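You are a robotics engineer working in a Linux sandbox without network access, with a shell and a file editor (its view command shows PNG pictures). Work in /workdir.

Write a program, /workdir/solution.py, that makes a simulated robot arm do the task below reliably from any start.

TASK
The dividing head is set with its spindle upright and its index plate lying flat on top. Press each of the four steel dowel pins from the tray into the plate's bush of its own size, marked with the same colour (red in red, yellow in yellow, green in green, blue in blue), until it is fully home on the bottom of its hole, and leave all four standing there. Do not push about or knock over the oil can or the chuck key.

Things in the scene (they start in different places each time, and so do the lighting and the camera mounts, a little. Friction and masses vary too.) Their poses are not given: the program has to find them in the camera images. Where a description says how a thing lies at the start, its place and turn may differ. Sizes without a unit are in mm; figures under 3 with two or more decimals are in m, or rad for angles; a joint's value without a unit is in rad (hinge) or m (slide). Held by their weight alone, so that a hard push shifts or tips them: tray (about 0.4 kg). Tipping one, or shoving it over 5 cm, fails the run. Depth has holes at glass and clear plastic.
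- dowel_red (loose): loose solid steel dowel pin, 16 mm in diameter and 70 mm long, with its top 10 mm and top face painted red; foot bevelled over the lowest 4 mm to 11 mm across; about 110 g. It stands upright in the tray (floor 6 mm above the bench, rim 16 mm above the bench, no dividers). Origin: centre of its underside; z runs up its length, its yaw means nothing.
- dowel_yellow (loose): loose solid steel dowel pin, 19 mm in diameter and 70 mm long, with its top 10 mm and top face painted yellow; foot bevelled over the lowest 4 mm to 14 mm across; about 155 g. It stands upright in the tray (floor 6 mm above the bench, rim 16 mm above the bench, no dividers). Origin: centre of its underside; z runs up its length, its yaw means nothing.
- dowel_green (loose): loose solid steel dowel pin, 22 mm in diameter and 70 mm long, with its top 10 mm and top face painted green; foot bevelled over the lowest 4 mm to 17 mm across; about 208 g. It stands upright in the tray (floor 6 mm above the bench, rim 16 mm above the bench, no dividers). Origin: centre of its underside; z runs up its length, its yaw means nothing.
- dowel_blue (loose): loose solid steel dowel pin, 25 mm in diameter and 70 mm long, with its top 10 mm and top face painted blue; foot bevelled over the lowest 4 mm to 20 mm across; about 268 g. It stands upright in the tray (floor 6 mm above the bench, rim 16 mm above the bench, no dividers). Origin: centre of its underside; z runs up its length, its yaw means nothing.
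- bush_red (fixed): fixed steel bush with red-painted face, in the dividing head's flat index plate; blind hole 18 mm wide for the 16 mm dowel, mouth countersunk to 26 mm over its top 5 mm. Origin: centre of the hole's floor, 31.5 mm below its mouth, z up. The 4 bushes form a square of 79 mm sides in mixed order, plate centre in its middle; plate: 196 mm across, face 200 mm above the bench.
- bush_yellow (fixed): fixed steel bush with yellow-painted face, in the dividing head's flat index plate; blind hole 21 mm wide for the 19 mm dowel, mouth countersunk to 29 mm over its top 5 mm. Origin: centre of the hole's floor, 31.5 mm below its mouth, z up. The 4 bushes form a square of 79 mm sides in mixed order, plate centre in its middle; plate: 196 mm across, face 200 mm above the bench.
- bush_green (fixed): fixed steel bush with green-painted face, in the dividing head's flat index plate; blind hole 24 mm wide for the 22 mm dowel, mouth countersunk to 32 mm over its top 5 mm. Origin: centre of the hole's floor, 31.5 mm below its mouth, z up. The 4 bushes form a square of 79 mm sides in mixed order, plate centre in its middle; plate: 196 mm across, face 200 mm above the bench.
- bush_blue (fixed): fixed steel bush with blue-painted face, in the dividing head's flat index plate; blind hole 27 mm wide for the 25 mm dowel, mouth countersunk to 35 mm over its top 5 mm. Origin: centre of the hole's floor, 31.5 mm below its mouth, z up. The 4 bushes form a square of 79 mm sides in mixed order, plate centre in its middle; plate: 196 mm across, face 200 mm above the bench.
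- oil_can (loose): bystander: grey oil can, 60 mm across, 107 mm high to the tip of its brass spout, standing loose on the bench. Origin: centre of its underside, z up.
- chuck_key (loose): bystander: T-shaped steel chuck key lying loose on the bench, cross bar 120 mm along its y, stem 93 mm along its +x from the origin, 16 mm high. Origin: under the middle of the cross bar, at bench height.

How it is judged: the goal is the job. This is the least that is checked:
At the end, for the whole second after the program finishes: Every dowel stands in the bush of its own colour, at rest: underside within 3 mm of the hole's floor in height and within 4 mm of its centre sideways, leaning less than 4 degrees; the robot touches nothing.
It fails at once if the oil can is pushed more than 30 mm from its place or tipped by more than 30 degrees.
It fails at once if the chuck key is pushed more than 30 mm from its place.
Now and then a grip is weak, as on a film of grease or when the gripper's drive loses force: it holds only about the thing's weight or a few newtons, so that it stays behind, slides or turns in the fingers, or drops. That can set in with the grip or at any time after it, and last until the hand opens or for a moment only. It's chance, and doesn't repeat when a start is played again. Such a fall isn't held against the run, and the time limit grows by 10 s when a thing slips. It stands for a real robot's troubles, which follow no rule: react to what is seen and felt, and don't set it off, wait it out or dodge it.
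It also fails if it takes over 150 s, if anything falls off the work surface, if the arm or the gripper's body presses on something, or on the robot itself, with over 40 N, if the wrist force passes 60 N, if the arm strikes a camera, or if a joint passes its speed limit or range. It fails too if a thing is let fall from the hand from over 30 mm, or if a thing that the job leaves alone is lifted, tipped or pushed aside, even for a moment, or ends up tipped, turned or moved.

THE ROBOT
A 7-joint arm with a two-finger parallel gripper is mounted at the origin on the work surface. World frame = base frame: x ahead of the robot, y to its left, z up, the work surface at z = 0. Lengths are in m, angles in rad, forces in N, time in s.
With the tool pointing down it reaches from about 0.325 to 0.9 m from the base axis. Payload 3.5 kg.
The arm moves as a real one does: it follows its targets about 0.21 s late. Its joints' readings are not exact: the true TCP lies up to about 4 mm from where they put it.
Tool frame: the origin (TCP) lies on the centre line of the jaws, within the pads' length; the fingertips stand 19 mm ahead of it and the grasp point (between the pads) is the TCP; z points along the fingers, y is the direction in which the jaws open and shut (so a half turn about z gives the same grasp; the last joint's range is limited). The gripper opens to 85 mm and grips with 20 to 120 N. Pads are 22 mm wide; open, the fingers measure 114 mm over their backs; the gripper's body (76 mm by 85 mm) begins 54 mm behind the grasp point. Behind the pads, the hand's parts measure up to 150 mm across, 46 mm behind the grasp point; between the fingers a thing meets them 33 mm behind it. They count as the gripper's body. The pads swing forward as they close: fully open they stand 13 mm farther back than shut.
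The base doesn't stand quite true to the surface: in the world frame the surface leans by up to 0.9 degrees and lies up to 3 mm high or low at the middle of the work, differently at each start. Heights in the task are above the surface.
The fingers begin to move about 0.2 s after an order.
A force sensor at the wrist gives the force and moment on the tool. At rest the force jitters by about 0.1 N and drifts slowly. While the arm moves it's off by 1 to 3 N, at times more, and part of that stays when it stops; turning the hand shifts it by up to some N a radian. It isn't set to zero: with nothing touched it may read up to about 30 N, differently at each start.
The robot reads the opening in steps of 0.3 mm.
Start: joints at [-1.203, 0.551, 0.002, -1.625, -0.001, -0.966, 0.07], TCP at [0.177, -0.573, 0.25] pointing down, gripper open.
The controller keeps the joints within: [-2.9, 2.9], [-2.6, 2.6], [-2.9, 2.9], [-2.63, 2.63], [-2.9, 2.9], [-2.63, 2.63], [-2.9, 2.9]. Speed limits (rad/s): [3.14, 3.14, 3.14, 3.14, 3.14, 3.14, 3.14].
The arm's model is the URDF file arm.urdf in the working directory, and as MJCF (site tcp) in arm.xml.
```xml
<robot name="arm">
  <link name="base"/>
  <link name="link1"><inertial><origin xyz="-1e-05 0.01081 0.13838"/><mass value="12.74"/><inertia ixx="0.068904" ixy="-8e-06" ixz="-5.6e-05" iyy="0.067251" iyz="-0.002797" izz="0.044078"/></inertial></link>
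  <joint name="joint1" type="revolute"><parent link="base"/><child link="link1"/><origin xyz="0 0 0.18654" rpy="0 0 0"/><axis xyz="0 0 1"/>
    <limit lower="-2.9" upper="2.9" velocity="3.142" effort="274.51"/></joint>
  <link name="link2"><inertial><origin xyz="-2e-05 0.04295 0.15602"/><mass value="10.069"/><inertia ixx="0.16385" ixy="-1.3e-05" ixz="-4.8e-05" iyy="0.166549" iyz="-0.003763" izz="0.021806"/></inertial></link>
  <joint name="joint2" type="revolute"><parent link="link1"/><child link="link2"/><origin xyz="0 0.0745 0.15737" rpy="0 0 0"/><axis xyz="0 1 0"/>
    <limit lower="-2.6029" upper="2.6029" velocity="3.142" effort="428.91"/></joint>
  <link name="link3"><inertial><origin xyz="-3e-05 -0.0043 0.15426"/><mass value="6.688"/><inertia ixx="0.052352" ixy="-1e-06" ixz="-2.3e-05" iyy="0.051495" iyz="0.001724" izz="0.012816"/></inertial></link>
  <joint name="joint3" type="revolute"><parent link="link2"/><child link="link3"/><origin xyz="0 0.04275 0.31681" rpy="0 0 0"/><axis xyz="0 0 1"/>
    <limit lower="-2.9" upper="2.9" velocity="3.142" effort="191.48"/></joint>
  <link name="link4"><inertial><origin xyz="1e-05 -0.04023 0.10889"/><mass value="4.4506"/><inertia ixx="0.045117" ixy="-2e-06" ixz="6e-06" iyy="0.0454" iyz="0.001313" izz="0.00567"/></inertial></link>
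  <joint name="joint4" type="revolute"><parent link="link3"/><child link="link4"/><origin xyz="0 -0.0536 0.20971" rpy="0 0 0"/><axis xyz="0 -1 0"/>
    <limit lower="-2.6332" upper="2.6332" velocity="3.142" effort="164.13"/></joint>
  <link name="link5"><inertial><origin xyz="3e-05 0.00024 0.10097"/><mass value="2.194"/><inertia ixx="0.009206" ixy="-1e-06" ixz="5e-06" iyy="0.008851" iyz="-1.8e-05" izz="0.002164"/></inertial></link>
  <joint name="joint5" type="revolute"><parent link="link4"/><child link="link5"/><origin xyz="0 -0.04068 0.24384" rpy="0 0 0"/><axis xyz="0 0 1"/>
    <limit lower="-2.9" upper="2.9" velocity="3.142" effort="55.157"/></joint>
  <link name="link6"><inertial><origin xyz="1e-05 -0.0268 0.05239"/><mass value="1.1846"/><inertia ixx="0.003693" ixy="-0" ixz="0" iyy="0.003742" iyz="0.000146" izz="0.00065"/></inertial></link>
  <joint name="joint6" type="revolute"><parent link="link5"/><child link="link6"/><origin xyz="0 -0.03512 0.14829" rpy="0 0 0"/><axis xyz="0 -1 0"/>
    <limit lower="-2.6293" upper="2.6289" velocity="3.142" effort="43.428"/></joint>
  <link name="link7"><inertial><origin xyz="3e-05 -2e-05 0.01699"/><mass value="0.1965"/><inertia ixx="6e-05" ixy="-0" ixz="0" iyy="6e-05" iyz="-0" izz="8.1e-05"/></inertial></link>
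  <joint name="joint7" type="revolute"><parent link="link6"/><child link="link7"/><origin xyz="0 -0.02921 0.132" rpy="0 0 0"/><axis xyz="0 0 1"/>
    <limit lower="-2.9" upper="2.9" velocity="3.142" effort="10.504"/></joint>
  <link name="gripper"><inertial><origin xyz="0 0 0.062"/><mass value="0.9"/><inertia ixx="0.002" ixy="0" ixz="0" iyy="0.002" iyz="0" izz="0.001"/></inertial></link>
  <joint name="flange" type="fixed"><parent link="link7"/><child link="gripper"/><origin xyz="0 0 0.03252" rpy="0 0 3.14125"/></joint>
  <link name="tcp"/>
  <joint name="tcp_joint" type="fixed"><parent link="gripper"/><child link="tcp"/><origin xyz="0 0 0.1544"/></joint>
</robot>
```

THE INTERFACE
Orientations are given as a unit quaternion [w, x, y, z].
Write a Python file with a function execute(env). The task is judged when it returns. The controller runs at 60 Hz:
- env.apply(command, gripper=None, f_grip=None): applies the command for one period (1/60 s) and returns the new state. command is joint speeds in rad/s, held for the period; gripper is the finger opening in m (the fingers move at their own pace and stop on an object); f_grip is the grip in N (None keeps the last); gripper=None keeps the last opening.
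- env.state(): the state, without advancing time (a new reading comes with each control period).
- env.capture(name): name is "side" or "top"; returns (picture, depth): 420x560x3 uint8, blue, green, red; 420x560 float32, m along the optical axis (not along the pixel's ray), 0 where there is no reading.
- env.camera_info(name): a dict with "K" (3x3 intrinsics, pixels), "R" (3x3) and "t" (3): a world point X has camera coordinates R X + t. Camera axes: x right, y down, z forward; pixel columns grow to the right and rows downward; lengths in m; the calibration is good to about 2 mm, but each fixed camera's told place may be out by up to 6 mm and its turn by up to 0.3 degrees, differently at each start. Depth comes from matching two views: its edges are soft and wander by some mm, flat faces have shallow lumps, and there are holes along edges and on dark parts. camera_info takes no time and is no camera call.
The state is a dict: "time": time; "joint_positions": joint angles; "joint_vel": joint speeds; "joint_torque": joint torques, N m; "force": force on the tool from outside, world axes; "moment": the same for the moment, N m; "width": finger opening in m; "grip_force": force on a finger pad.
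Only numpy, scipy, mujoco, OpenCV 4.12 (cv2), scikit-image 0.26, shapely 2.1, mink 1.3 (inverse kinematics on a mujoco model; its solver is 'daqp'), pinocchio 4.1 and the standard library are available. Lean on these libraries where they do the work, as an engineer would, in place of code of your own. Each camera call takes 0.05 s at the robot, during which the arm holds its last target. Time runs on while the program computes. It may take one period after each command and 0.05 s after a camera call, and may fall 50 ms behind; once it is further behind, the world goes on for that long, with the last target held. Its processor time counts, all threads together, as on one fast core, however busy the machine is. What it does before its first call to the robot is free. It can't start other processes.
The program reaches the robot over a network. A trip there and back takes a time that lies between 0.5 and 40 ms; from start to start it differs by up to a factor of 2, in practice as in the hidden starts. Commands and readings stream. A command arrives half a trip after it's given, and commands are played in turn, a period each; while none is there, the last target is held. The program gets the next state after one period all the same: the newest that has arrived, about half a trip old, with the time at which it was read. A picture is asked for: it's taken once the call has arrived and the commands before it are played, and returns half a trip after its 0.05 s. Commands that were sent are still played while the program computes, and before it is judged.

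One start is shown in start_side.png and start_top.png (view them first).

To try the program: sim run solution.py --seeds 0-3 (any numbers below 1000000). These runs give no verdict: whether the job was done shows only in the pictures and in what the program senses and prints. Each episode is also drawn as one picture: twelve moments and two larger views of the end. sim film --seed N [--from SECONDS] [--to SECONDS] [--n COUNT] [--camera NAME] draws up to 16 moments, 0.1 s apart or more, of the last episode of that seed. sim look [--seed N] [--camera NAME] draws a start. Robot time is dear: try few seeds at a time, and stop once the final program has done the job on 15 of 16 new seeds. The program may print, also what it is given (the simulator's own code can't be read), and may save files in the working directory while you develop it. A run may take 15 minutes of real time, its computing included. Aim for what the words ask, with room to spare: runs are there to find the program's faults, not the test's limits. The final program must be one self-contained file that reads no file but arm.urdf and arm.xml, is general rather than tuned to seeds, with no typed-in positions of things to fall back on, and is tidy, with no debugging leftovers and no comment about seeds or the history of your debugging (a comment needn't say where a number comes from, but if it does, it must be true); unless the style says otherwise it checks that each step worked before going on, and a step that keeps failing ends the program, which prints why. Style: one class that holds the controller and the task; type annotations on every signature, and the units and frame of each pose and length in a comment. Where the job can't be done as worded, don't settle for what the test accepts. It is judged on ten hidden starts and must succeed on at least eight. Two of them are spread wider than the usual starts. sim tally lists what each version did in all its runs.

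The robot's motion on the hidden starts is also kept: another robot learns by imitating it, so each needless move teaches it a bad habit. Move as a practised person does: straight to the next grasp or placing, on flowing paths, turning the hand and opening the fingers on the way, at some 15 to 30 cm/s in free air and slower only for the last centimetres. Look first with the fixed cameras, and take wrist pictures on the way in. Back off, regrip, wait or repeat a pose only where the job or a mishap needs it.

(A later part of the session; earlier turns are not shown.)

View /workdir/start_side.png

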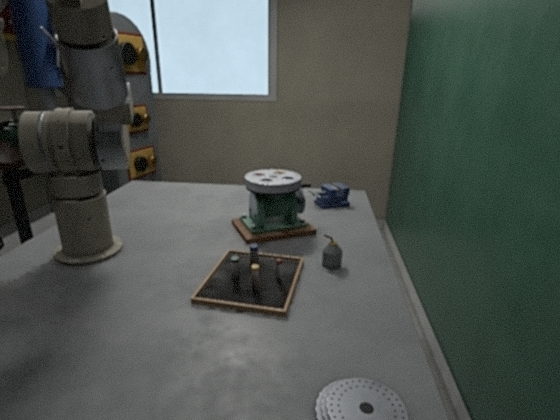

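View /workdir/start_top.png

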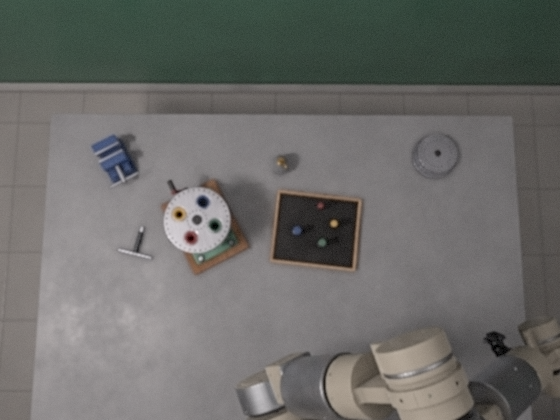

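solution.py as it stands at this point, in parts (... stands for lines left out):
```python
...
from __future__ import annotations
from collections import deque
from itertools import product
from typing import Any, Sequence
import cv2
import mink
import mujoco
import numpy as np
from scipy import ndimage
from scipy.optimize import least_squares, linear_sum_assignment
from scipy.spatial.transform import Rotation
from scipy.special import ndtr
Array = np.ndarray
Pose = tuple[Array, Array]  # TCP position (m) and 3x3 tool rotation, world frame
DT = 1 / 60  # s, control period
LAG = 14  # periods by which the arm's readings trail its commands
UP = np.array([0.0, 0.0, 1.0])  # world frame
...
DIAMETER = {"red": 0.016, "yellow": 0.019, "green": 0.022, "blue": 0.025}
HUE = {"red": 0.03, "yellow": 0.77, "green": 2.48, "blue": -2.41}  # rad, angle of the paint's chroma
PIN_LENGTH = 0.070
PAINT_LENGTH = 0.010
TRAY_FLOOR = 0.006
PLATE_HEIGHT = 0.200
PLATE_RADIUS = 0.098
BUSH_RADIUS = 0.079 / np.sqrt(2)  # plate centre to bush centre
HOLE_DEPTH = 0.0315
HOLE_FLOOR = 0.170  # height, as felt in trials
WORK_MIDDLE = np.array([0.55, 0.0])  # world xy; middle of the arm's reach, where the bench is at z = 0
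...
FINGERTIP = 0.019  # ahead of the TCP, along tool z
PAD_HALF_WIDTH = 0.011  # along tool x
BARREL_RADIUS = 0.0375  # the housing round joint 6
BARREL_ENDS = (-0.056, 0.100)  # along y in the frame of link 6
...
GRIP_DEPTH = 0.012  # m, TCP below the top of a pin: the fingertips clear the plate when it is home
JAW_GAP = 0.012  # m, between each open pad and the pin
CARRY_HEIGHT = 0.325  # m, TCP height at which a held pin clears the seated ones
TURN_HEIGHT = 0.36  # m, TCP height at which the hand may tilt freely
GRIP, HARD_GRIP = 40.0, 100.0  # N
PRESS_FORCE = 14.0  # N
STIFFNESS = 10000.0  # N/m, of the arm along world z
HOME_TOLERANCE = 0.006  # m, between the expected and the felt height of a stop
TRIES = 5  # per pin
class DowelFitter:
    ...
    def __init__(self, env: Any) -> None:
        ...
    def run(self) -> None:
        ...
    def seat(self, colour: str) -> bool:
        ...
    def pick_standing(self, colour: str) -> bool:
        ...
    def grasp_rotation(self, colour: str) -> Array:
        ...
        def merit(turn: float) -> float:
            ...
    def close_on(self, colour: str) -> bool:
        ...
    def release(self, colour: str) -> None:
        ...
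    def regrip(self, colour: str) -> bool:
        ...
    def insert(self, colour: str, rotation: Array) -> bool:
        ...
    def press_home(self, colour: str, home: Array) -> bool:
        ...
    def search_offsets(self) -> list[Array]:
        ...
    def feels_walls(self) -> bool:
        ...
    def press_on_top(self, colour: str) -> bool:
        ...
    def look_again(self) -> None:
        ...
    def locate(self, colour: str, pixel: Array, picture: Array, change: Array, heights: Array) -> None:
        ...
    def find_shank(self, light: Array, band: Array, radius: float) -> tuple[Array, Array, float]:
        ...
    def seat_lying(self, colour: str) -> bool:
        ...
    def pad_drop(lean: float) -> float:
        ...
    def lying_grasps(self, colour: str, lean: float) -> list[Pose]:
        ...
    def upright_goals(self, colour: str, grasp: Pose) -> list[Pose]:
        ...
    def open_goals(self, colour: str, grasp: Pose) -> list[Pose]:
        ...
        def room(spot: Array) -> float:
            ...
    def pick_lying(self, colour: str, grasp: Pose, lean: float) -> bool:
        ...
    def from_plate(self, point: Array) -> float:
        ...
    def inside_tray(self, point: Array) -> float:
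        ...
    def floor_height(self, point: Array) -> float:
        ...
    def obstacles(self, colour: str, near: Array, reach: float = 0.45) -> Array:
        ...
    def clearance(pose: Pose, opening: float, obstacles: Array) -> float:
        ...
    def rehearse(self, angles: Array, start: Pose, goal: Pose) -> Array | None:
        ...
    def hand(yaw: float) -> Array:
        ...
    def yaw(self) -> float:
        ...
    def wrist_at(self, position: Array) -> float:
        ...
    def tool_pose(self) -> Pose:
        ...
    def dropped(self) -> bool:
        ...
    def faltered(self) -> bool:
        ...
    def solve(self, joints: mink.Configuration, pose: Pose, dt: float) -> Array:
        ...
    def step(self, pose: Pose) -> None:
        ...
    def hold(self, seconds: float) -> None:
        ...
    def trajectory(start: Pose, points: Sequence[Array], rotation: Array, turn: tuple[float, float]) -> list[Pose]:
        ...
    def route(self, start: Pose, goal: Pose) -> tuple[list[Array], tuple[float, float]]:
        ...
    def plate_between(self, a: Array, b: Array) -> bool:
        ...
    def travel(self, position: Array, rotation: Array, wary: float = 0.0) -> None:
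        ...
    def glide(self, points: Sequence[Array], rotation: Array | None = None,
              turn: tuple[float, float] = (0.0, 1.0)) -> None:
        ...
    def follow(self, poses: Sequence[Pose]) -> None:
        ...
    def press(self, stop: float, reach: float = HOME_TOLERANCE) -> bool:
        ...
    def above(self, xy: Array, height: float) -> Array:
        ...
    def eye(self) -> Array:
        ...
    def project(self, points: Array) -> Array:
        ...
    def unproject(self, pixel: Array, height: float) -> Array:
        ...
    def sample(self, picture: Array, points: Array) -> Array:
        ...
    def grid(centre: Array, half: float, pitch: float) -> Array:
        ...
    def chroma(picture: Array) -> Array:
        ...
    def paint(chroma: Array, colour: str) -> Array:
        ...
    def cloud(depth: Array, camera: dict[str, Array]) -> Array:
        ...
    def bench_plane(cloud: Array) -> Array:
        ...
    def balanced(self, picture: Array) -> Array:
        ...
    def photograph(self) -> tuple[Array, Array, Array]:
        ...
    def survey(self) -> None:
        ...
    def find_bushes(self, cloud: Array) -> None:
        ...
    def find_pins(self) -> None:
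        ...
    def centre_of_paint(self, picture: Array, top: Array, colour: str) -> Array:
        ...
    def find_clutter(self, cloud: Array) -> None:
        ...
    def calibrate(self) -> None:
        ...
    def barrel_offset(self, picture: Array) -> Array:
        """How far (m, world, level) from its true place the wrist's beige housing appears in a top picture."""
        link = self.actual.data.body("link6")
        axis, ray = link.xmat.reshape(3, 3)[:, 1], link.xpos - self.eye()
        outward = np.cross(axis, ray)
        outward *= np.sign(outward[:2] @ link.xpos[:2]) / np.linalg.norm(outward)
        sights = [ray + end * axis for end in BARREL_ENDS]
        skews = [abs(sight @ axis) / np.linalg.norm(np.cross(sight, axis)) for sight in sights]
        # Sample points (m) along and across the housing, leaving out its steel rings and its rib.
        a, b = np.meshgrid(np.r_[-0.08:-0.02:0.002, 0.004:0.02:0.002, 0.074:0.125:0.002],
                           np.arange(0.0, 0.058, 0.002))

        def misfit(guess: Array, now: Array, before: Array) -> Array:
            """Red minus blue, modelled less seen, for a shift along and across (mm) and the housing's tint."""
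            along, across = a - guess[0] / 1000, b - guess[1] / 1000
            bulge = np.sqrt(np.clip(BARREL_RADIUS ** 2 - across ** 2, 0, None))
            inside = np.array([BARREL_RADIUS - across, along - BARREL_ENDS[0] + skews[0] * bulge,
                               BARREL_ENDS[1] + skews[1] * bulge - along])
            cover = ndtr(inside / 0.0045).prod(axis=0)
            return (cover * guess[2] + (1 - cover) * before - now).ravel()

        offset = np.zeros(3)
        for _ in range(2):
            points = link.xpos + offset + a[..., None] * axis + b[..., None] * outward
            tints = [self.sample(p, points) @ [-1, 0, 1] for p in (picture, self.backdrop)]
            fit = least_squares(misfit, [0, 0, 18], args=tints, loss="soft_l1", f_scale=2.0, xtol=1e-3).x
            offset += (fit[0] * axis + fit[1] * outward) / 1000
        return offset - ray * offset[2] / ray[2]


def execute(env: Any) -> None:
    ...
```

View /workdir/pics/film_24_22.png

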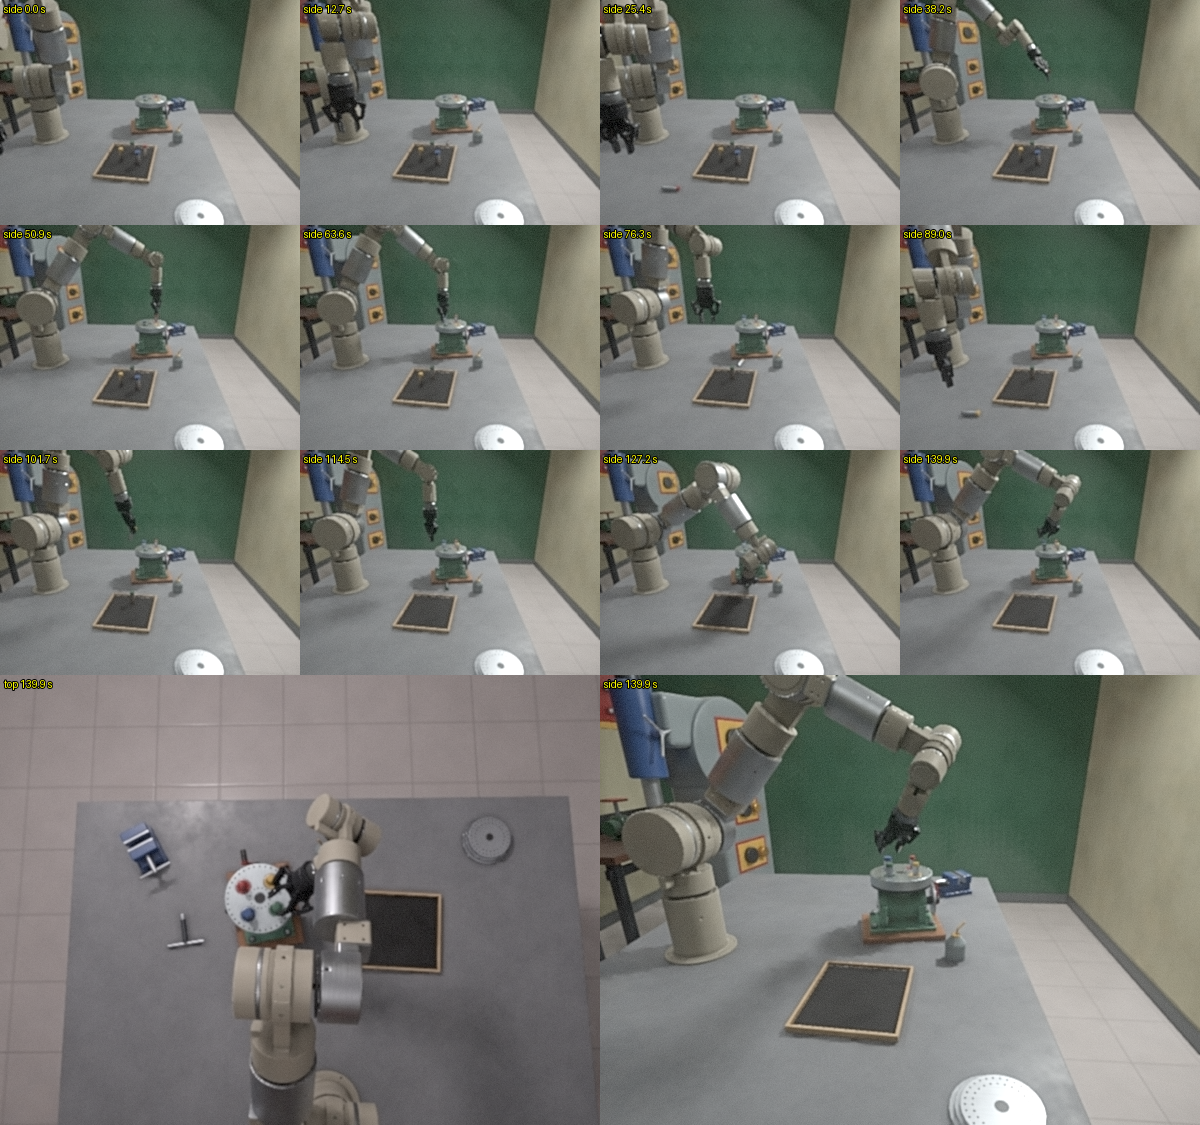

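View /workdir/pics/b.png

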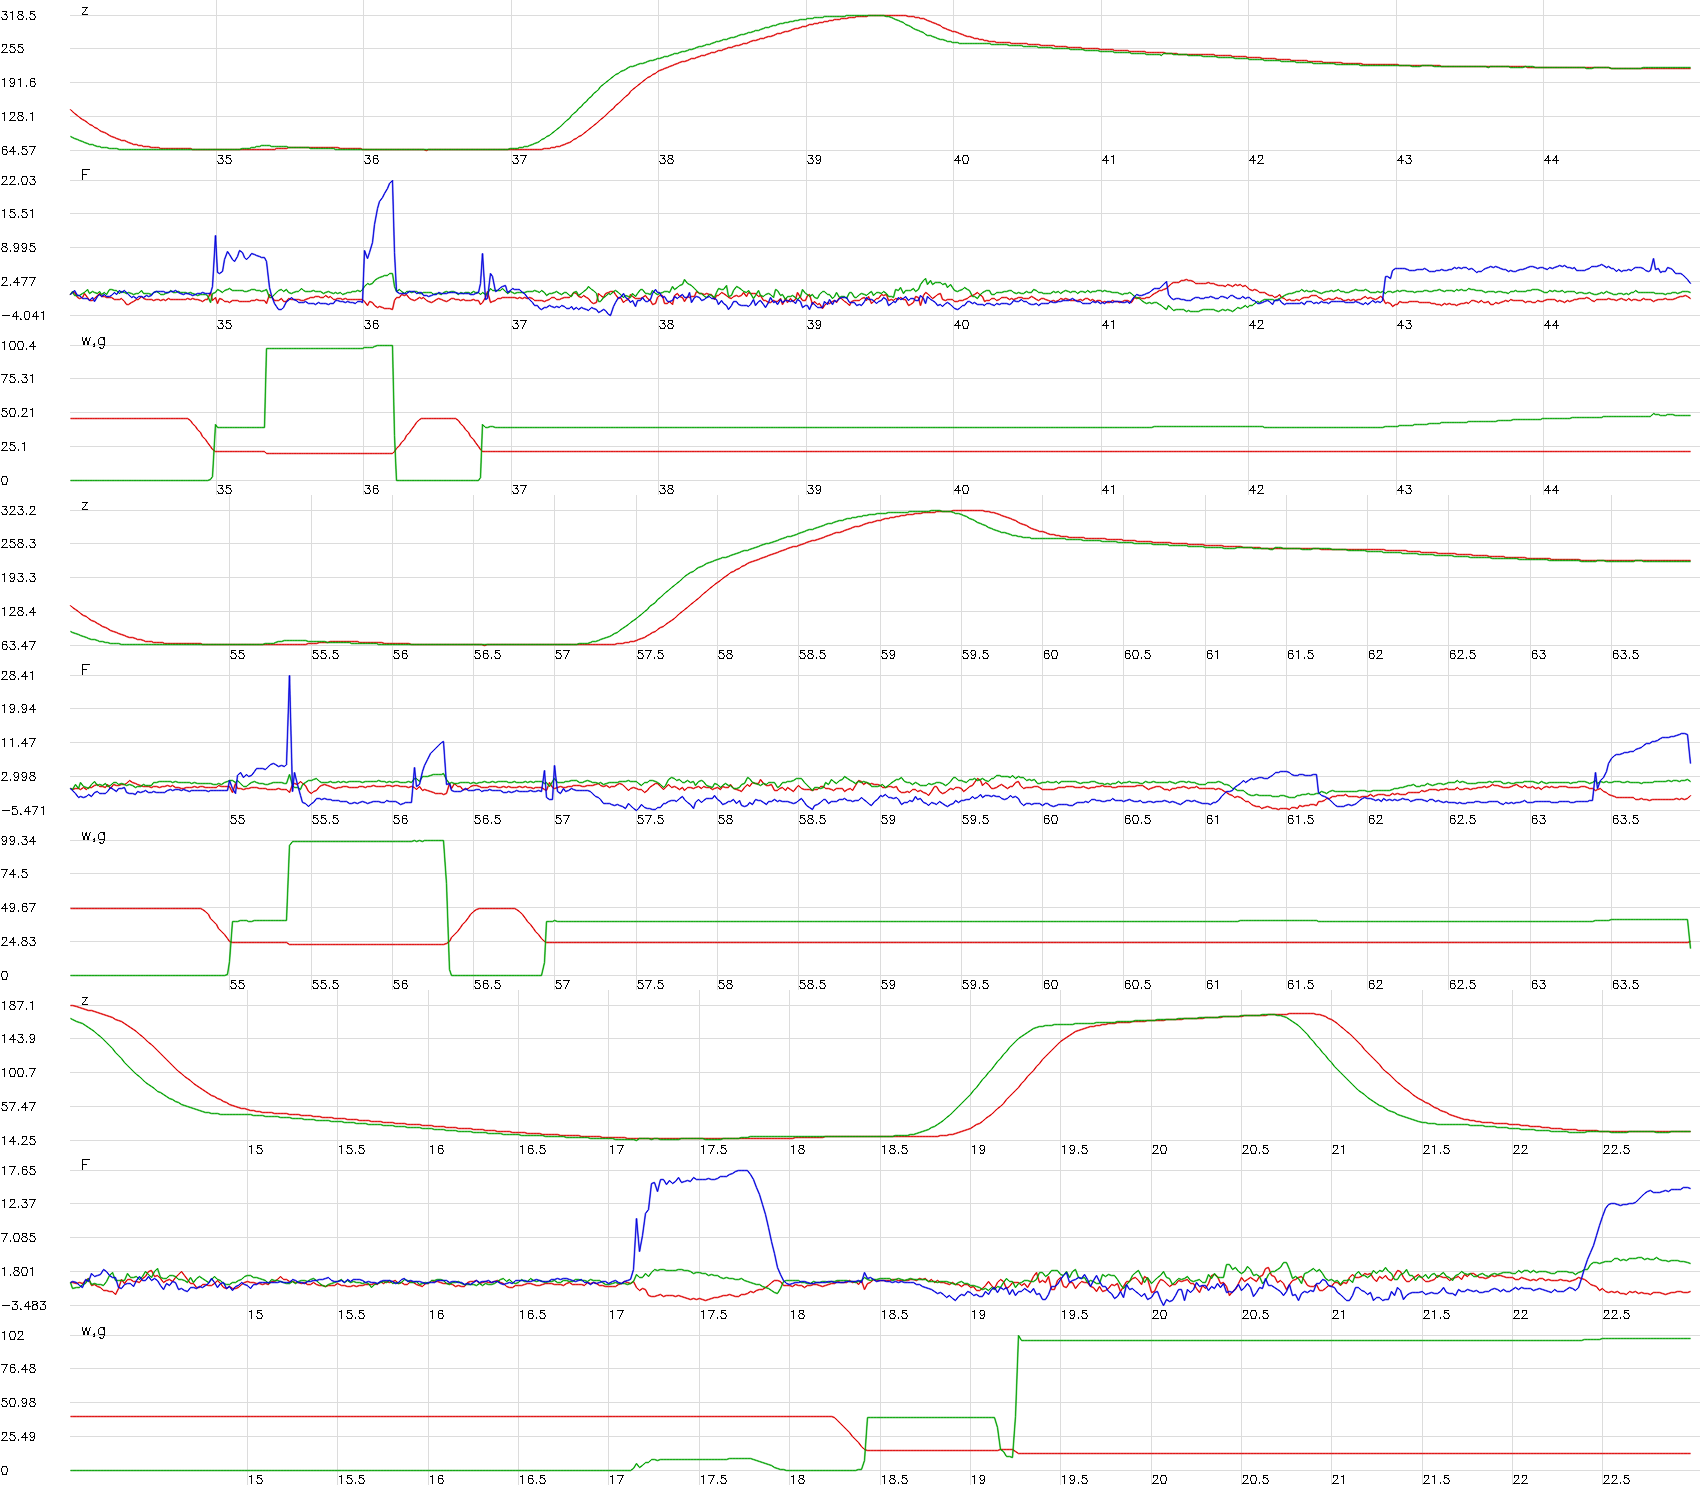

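```bash
cd /workdir; cat > t5.py <<'E'
import pickle,glob,numpy as np,cv2
from solution import *
np.set_printoptions(precision=1,suppress=True,linewidth=170)
ims=[]
for k in (33780,76915,51965,70503,40971,68311,37469,59750,78301):
    D=pickle.load(open(f'data/r{k}.pkl','rb'));L=D['log']
    g=[i for i in range(1,len(L)) if L[i]['held'] and not L[i-1]['held']]
    e=[i for i in range(1,len(L)) if not L[i]['held'] and L[i-1]['held']]
    print(k,'grasp',*[(L[i]['p']-L[i]['pc'])*1e3 for i in g[:4]],'pre-contact',*[(L[i-125]['p']-L[i-139]['pc'])*1e3 for i in e[:4]])
    p,st,o=D['notes'][0]
    class E:
        state=lambda s:st
        camera_info=lambda s,n:D['I']
    r=DowelFitter(E());r.camera['t']=r.camera['t']+r.camera['R']@(-1.15*o);l=r.actual.data.body('link6');ax=l.xmat.reshape(3,3)[:,1];ray=l.xpos-r.eye();n=np.cross(ax,ray);n*=np.sign(n[:2]@l.xpos[:2])/np.linalg.norm(n)
    a,b=np.meshgrid(np.arange(-.1,.14,.0004),np.arange(.08,-.07,-.0004));c=l.xpos+o;c=r.eye()+(c-r.eye())*np.linalg.norm(ray)/np.linalg.norm(c-r.eye())
    im=np.uint8(np.clip(r.sample(p,c+a[...,None]*ax+b[...,None]*n)*1.2,0,255));cv2.rectangle(im,(110,106),(500,294),(0,0,255));ims.append(im)
cv2.imwrite('pics/a.png',np.vstack([np.hstack(ims[i:i+3]) for i in (0,3,6)]))
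E
python t5.py
```

View /workdir/pics/a.png

```text
33780 grasp [ 0.3 -0.   0. ] [0.3 0.  0. ] [ 0.2 -0.1  0. ] [ 0.4 -0.1  0.1] pre-contact [-0.1  0.1 -0.7] [-0.1  0.1 -0.7] [-0.1  0.1 -0.6] [-0.8  0.  -0.8]
76915 grasp [-0.1 -0.  -0. ] [ 0.2 -0.2  0. ] [ 0. -0.  0.] [ 0.3 -0.1  0.1] pre-contact [-0.1  0.1 -0.5] [-0.1  0.1 -0.5] [-0.1  0.1 -0.4] [-0.   0.1 -0.5]
51965 grasp [ 0.1  0.  -0. ] [0.5 0.2 0. ] [0.3 0.  0.1] [0.4 0.  0. ] pre-contact [-1.3  0.3  1. ] [-0.1  0.1 -0.4] [-0.1  0.1 -0.3] [-0.1  0.1 -0.3]
70503 grasp [ 0.3 -0.  -0. ] [ 0.4 -0.1  0.1] [ 0.4 -0.1  0.1] [ 0.3 -0.1  0.1] pre-contact [-0.4 -1.  -0.4] [-0.1  0.1 -0.6] [1.4 2.7 1.8] [-0.1  0.1 -0.6]
40971 grasp [ 0.1 -0.  -0. ] [-0.  -0.2  0.1] [ 0.4 -0.2  0.2] [ 0.2 -0.1  0. ] pre-contact [-0.1  0.2 -0.8] [-0.1  0.2 -0.8] [-0.   0.2 -0.7] [-0.1  0.1 -0.6]
68311 grasp [0.3 0.1 0.1] [ 0.3 -0.1  0.1] [0.4 0.1 0.1] [0.4 0.2 0.1] pre-contact [-0.1  0.1 -0.5] [-0.1  0.1 -0.6] [-0.   0.  -0.5] [-0.1  0.1 -0.5]
37469 grasp [-0.1  0.1 -0.1] [-0.3 -0.3 -0.7] [ 0.2 -0.1  0.1] [-0.   0.2 -0.5] pre-contact [-0.5  0.   1.2] [-0.4 -0.8  0.1] [ 3.1 -2.1  6.1] [-0.1 -0.1 -0.1]
59750 grasp [0.3 0.1 0. ] [-0.1  0.1 -0.5] [ 0.4 -0.1  0.2] [ 0.3  0.4 -0.5] pre-contact [0.1 0.4 1.1] [ 0.3 -0.7  0.5] [ 1.6 -0.8  7. ] [-0.1  0.2 -0.3]
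78301 grasp [ 0.2 -0.  -0. ] [-0.2  0.3 -0.6] [-0.3 -0.1 -0.5] [ 0.2 -0.3  0.2] pre-contact [-0.2 -0.   1.1] [3.5 2.9 2.5] [-0.1  0.8 -0.3] [0.2 2.8 3.9]
```

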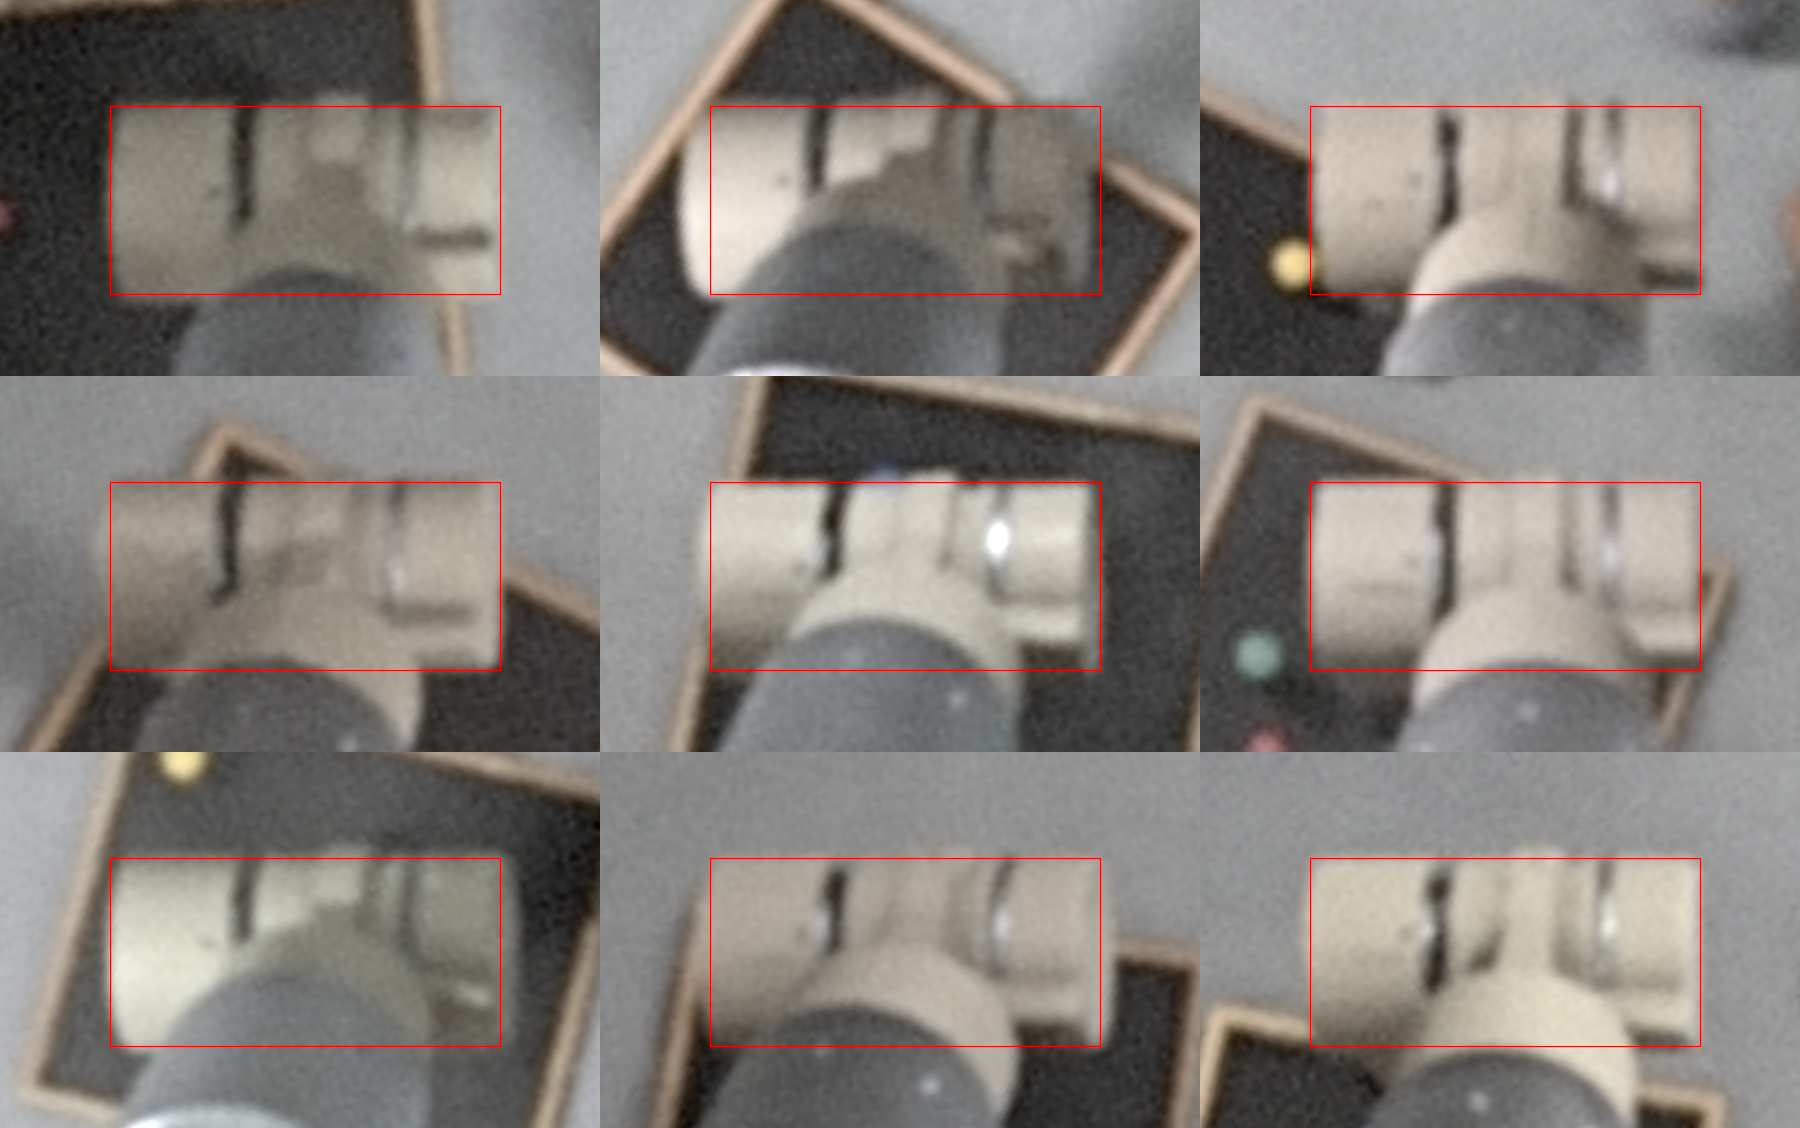

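```bash
cd /workdir; python - <<'E'
s=open('solution.py').read()
def rep(a,b):
    global s
    assert s.count(a)==1,a
    s=s.replace(a,b)
rep('''        def misfit(guess: Array, now: Array, before: Array) -> Array:
            """Red minus blue, modelled less seen, for a shift along and across (mm) and the housing's tint."""''','''        patches = np.dstack([a < -0.01, np.abs(a - 0.01) < 0.02, a > 0.05])  # each may be lit differently

        def misfit(guess: Array, now: Array, before: Array) -> Array:
            """Red minus blue, modelled less seen, for a shift along and across (mm) and the patches' tints."""''')
rep("cover * guess[2] +","cover * (patches @ guess[2:]) +")
rep("[0, 0, 18]","[0, 0, 18, 18, 18]")
rep("np.arange(0.0, 0.058, 0.002))\n\n","np.arange(0.0, 0.058, 0.002))\n")
open('solution.py','w').write(s)
s=open('t5.py').read()
s=s.replace("l=r.actual","r.backdrop=D['backdrop'];o0=o;o=r.barrel_offset(p);print('   ',o0*1e3,o*1e3);l=r.actual").replace("    print(k,'grasp'","    0 and print(k,'grasp'")
open('t5.py','w').write(s)
E
python t5.py
```

View /workdir/pics/a.png

```text
    [ 0.5 -3.8  0. ] [ 0.8 -4.6  0. ]
    [-4.1  2.7 -0. ] [-4.   2.1  0. ]
    [-0.5 -2.8 -0. ] [ 0.  -2.7  0. ]
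    [4.  1.4 0. ] [4.2 0.7 0. ]
    [1.7 1.7 0. ] [2.5 2.1 0. ]
    [2.1 0.1 0. ] [2.7 0.2 0. ]
    [ -1.6 -12.6   0. ] [ -1.5 -11.7   0. ]
    [4.1 1.4 0. ] [4.2 1.4 0. ]
    [ 0.2 -5.6  0. ] [ 0.1 -5.9  0. ]
```

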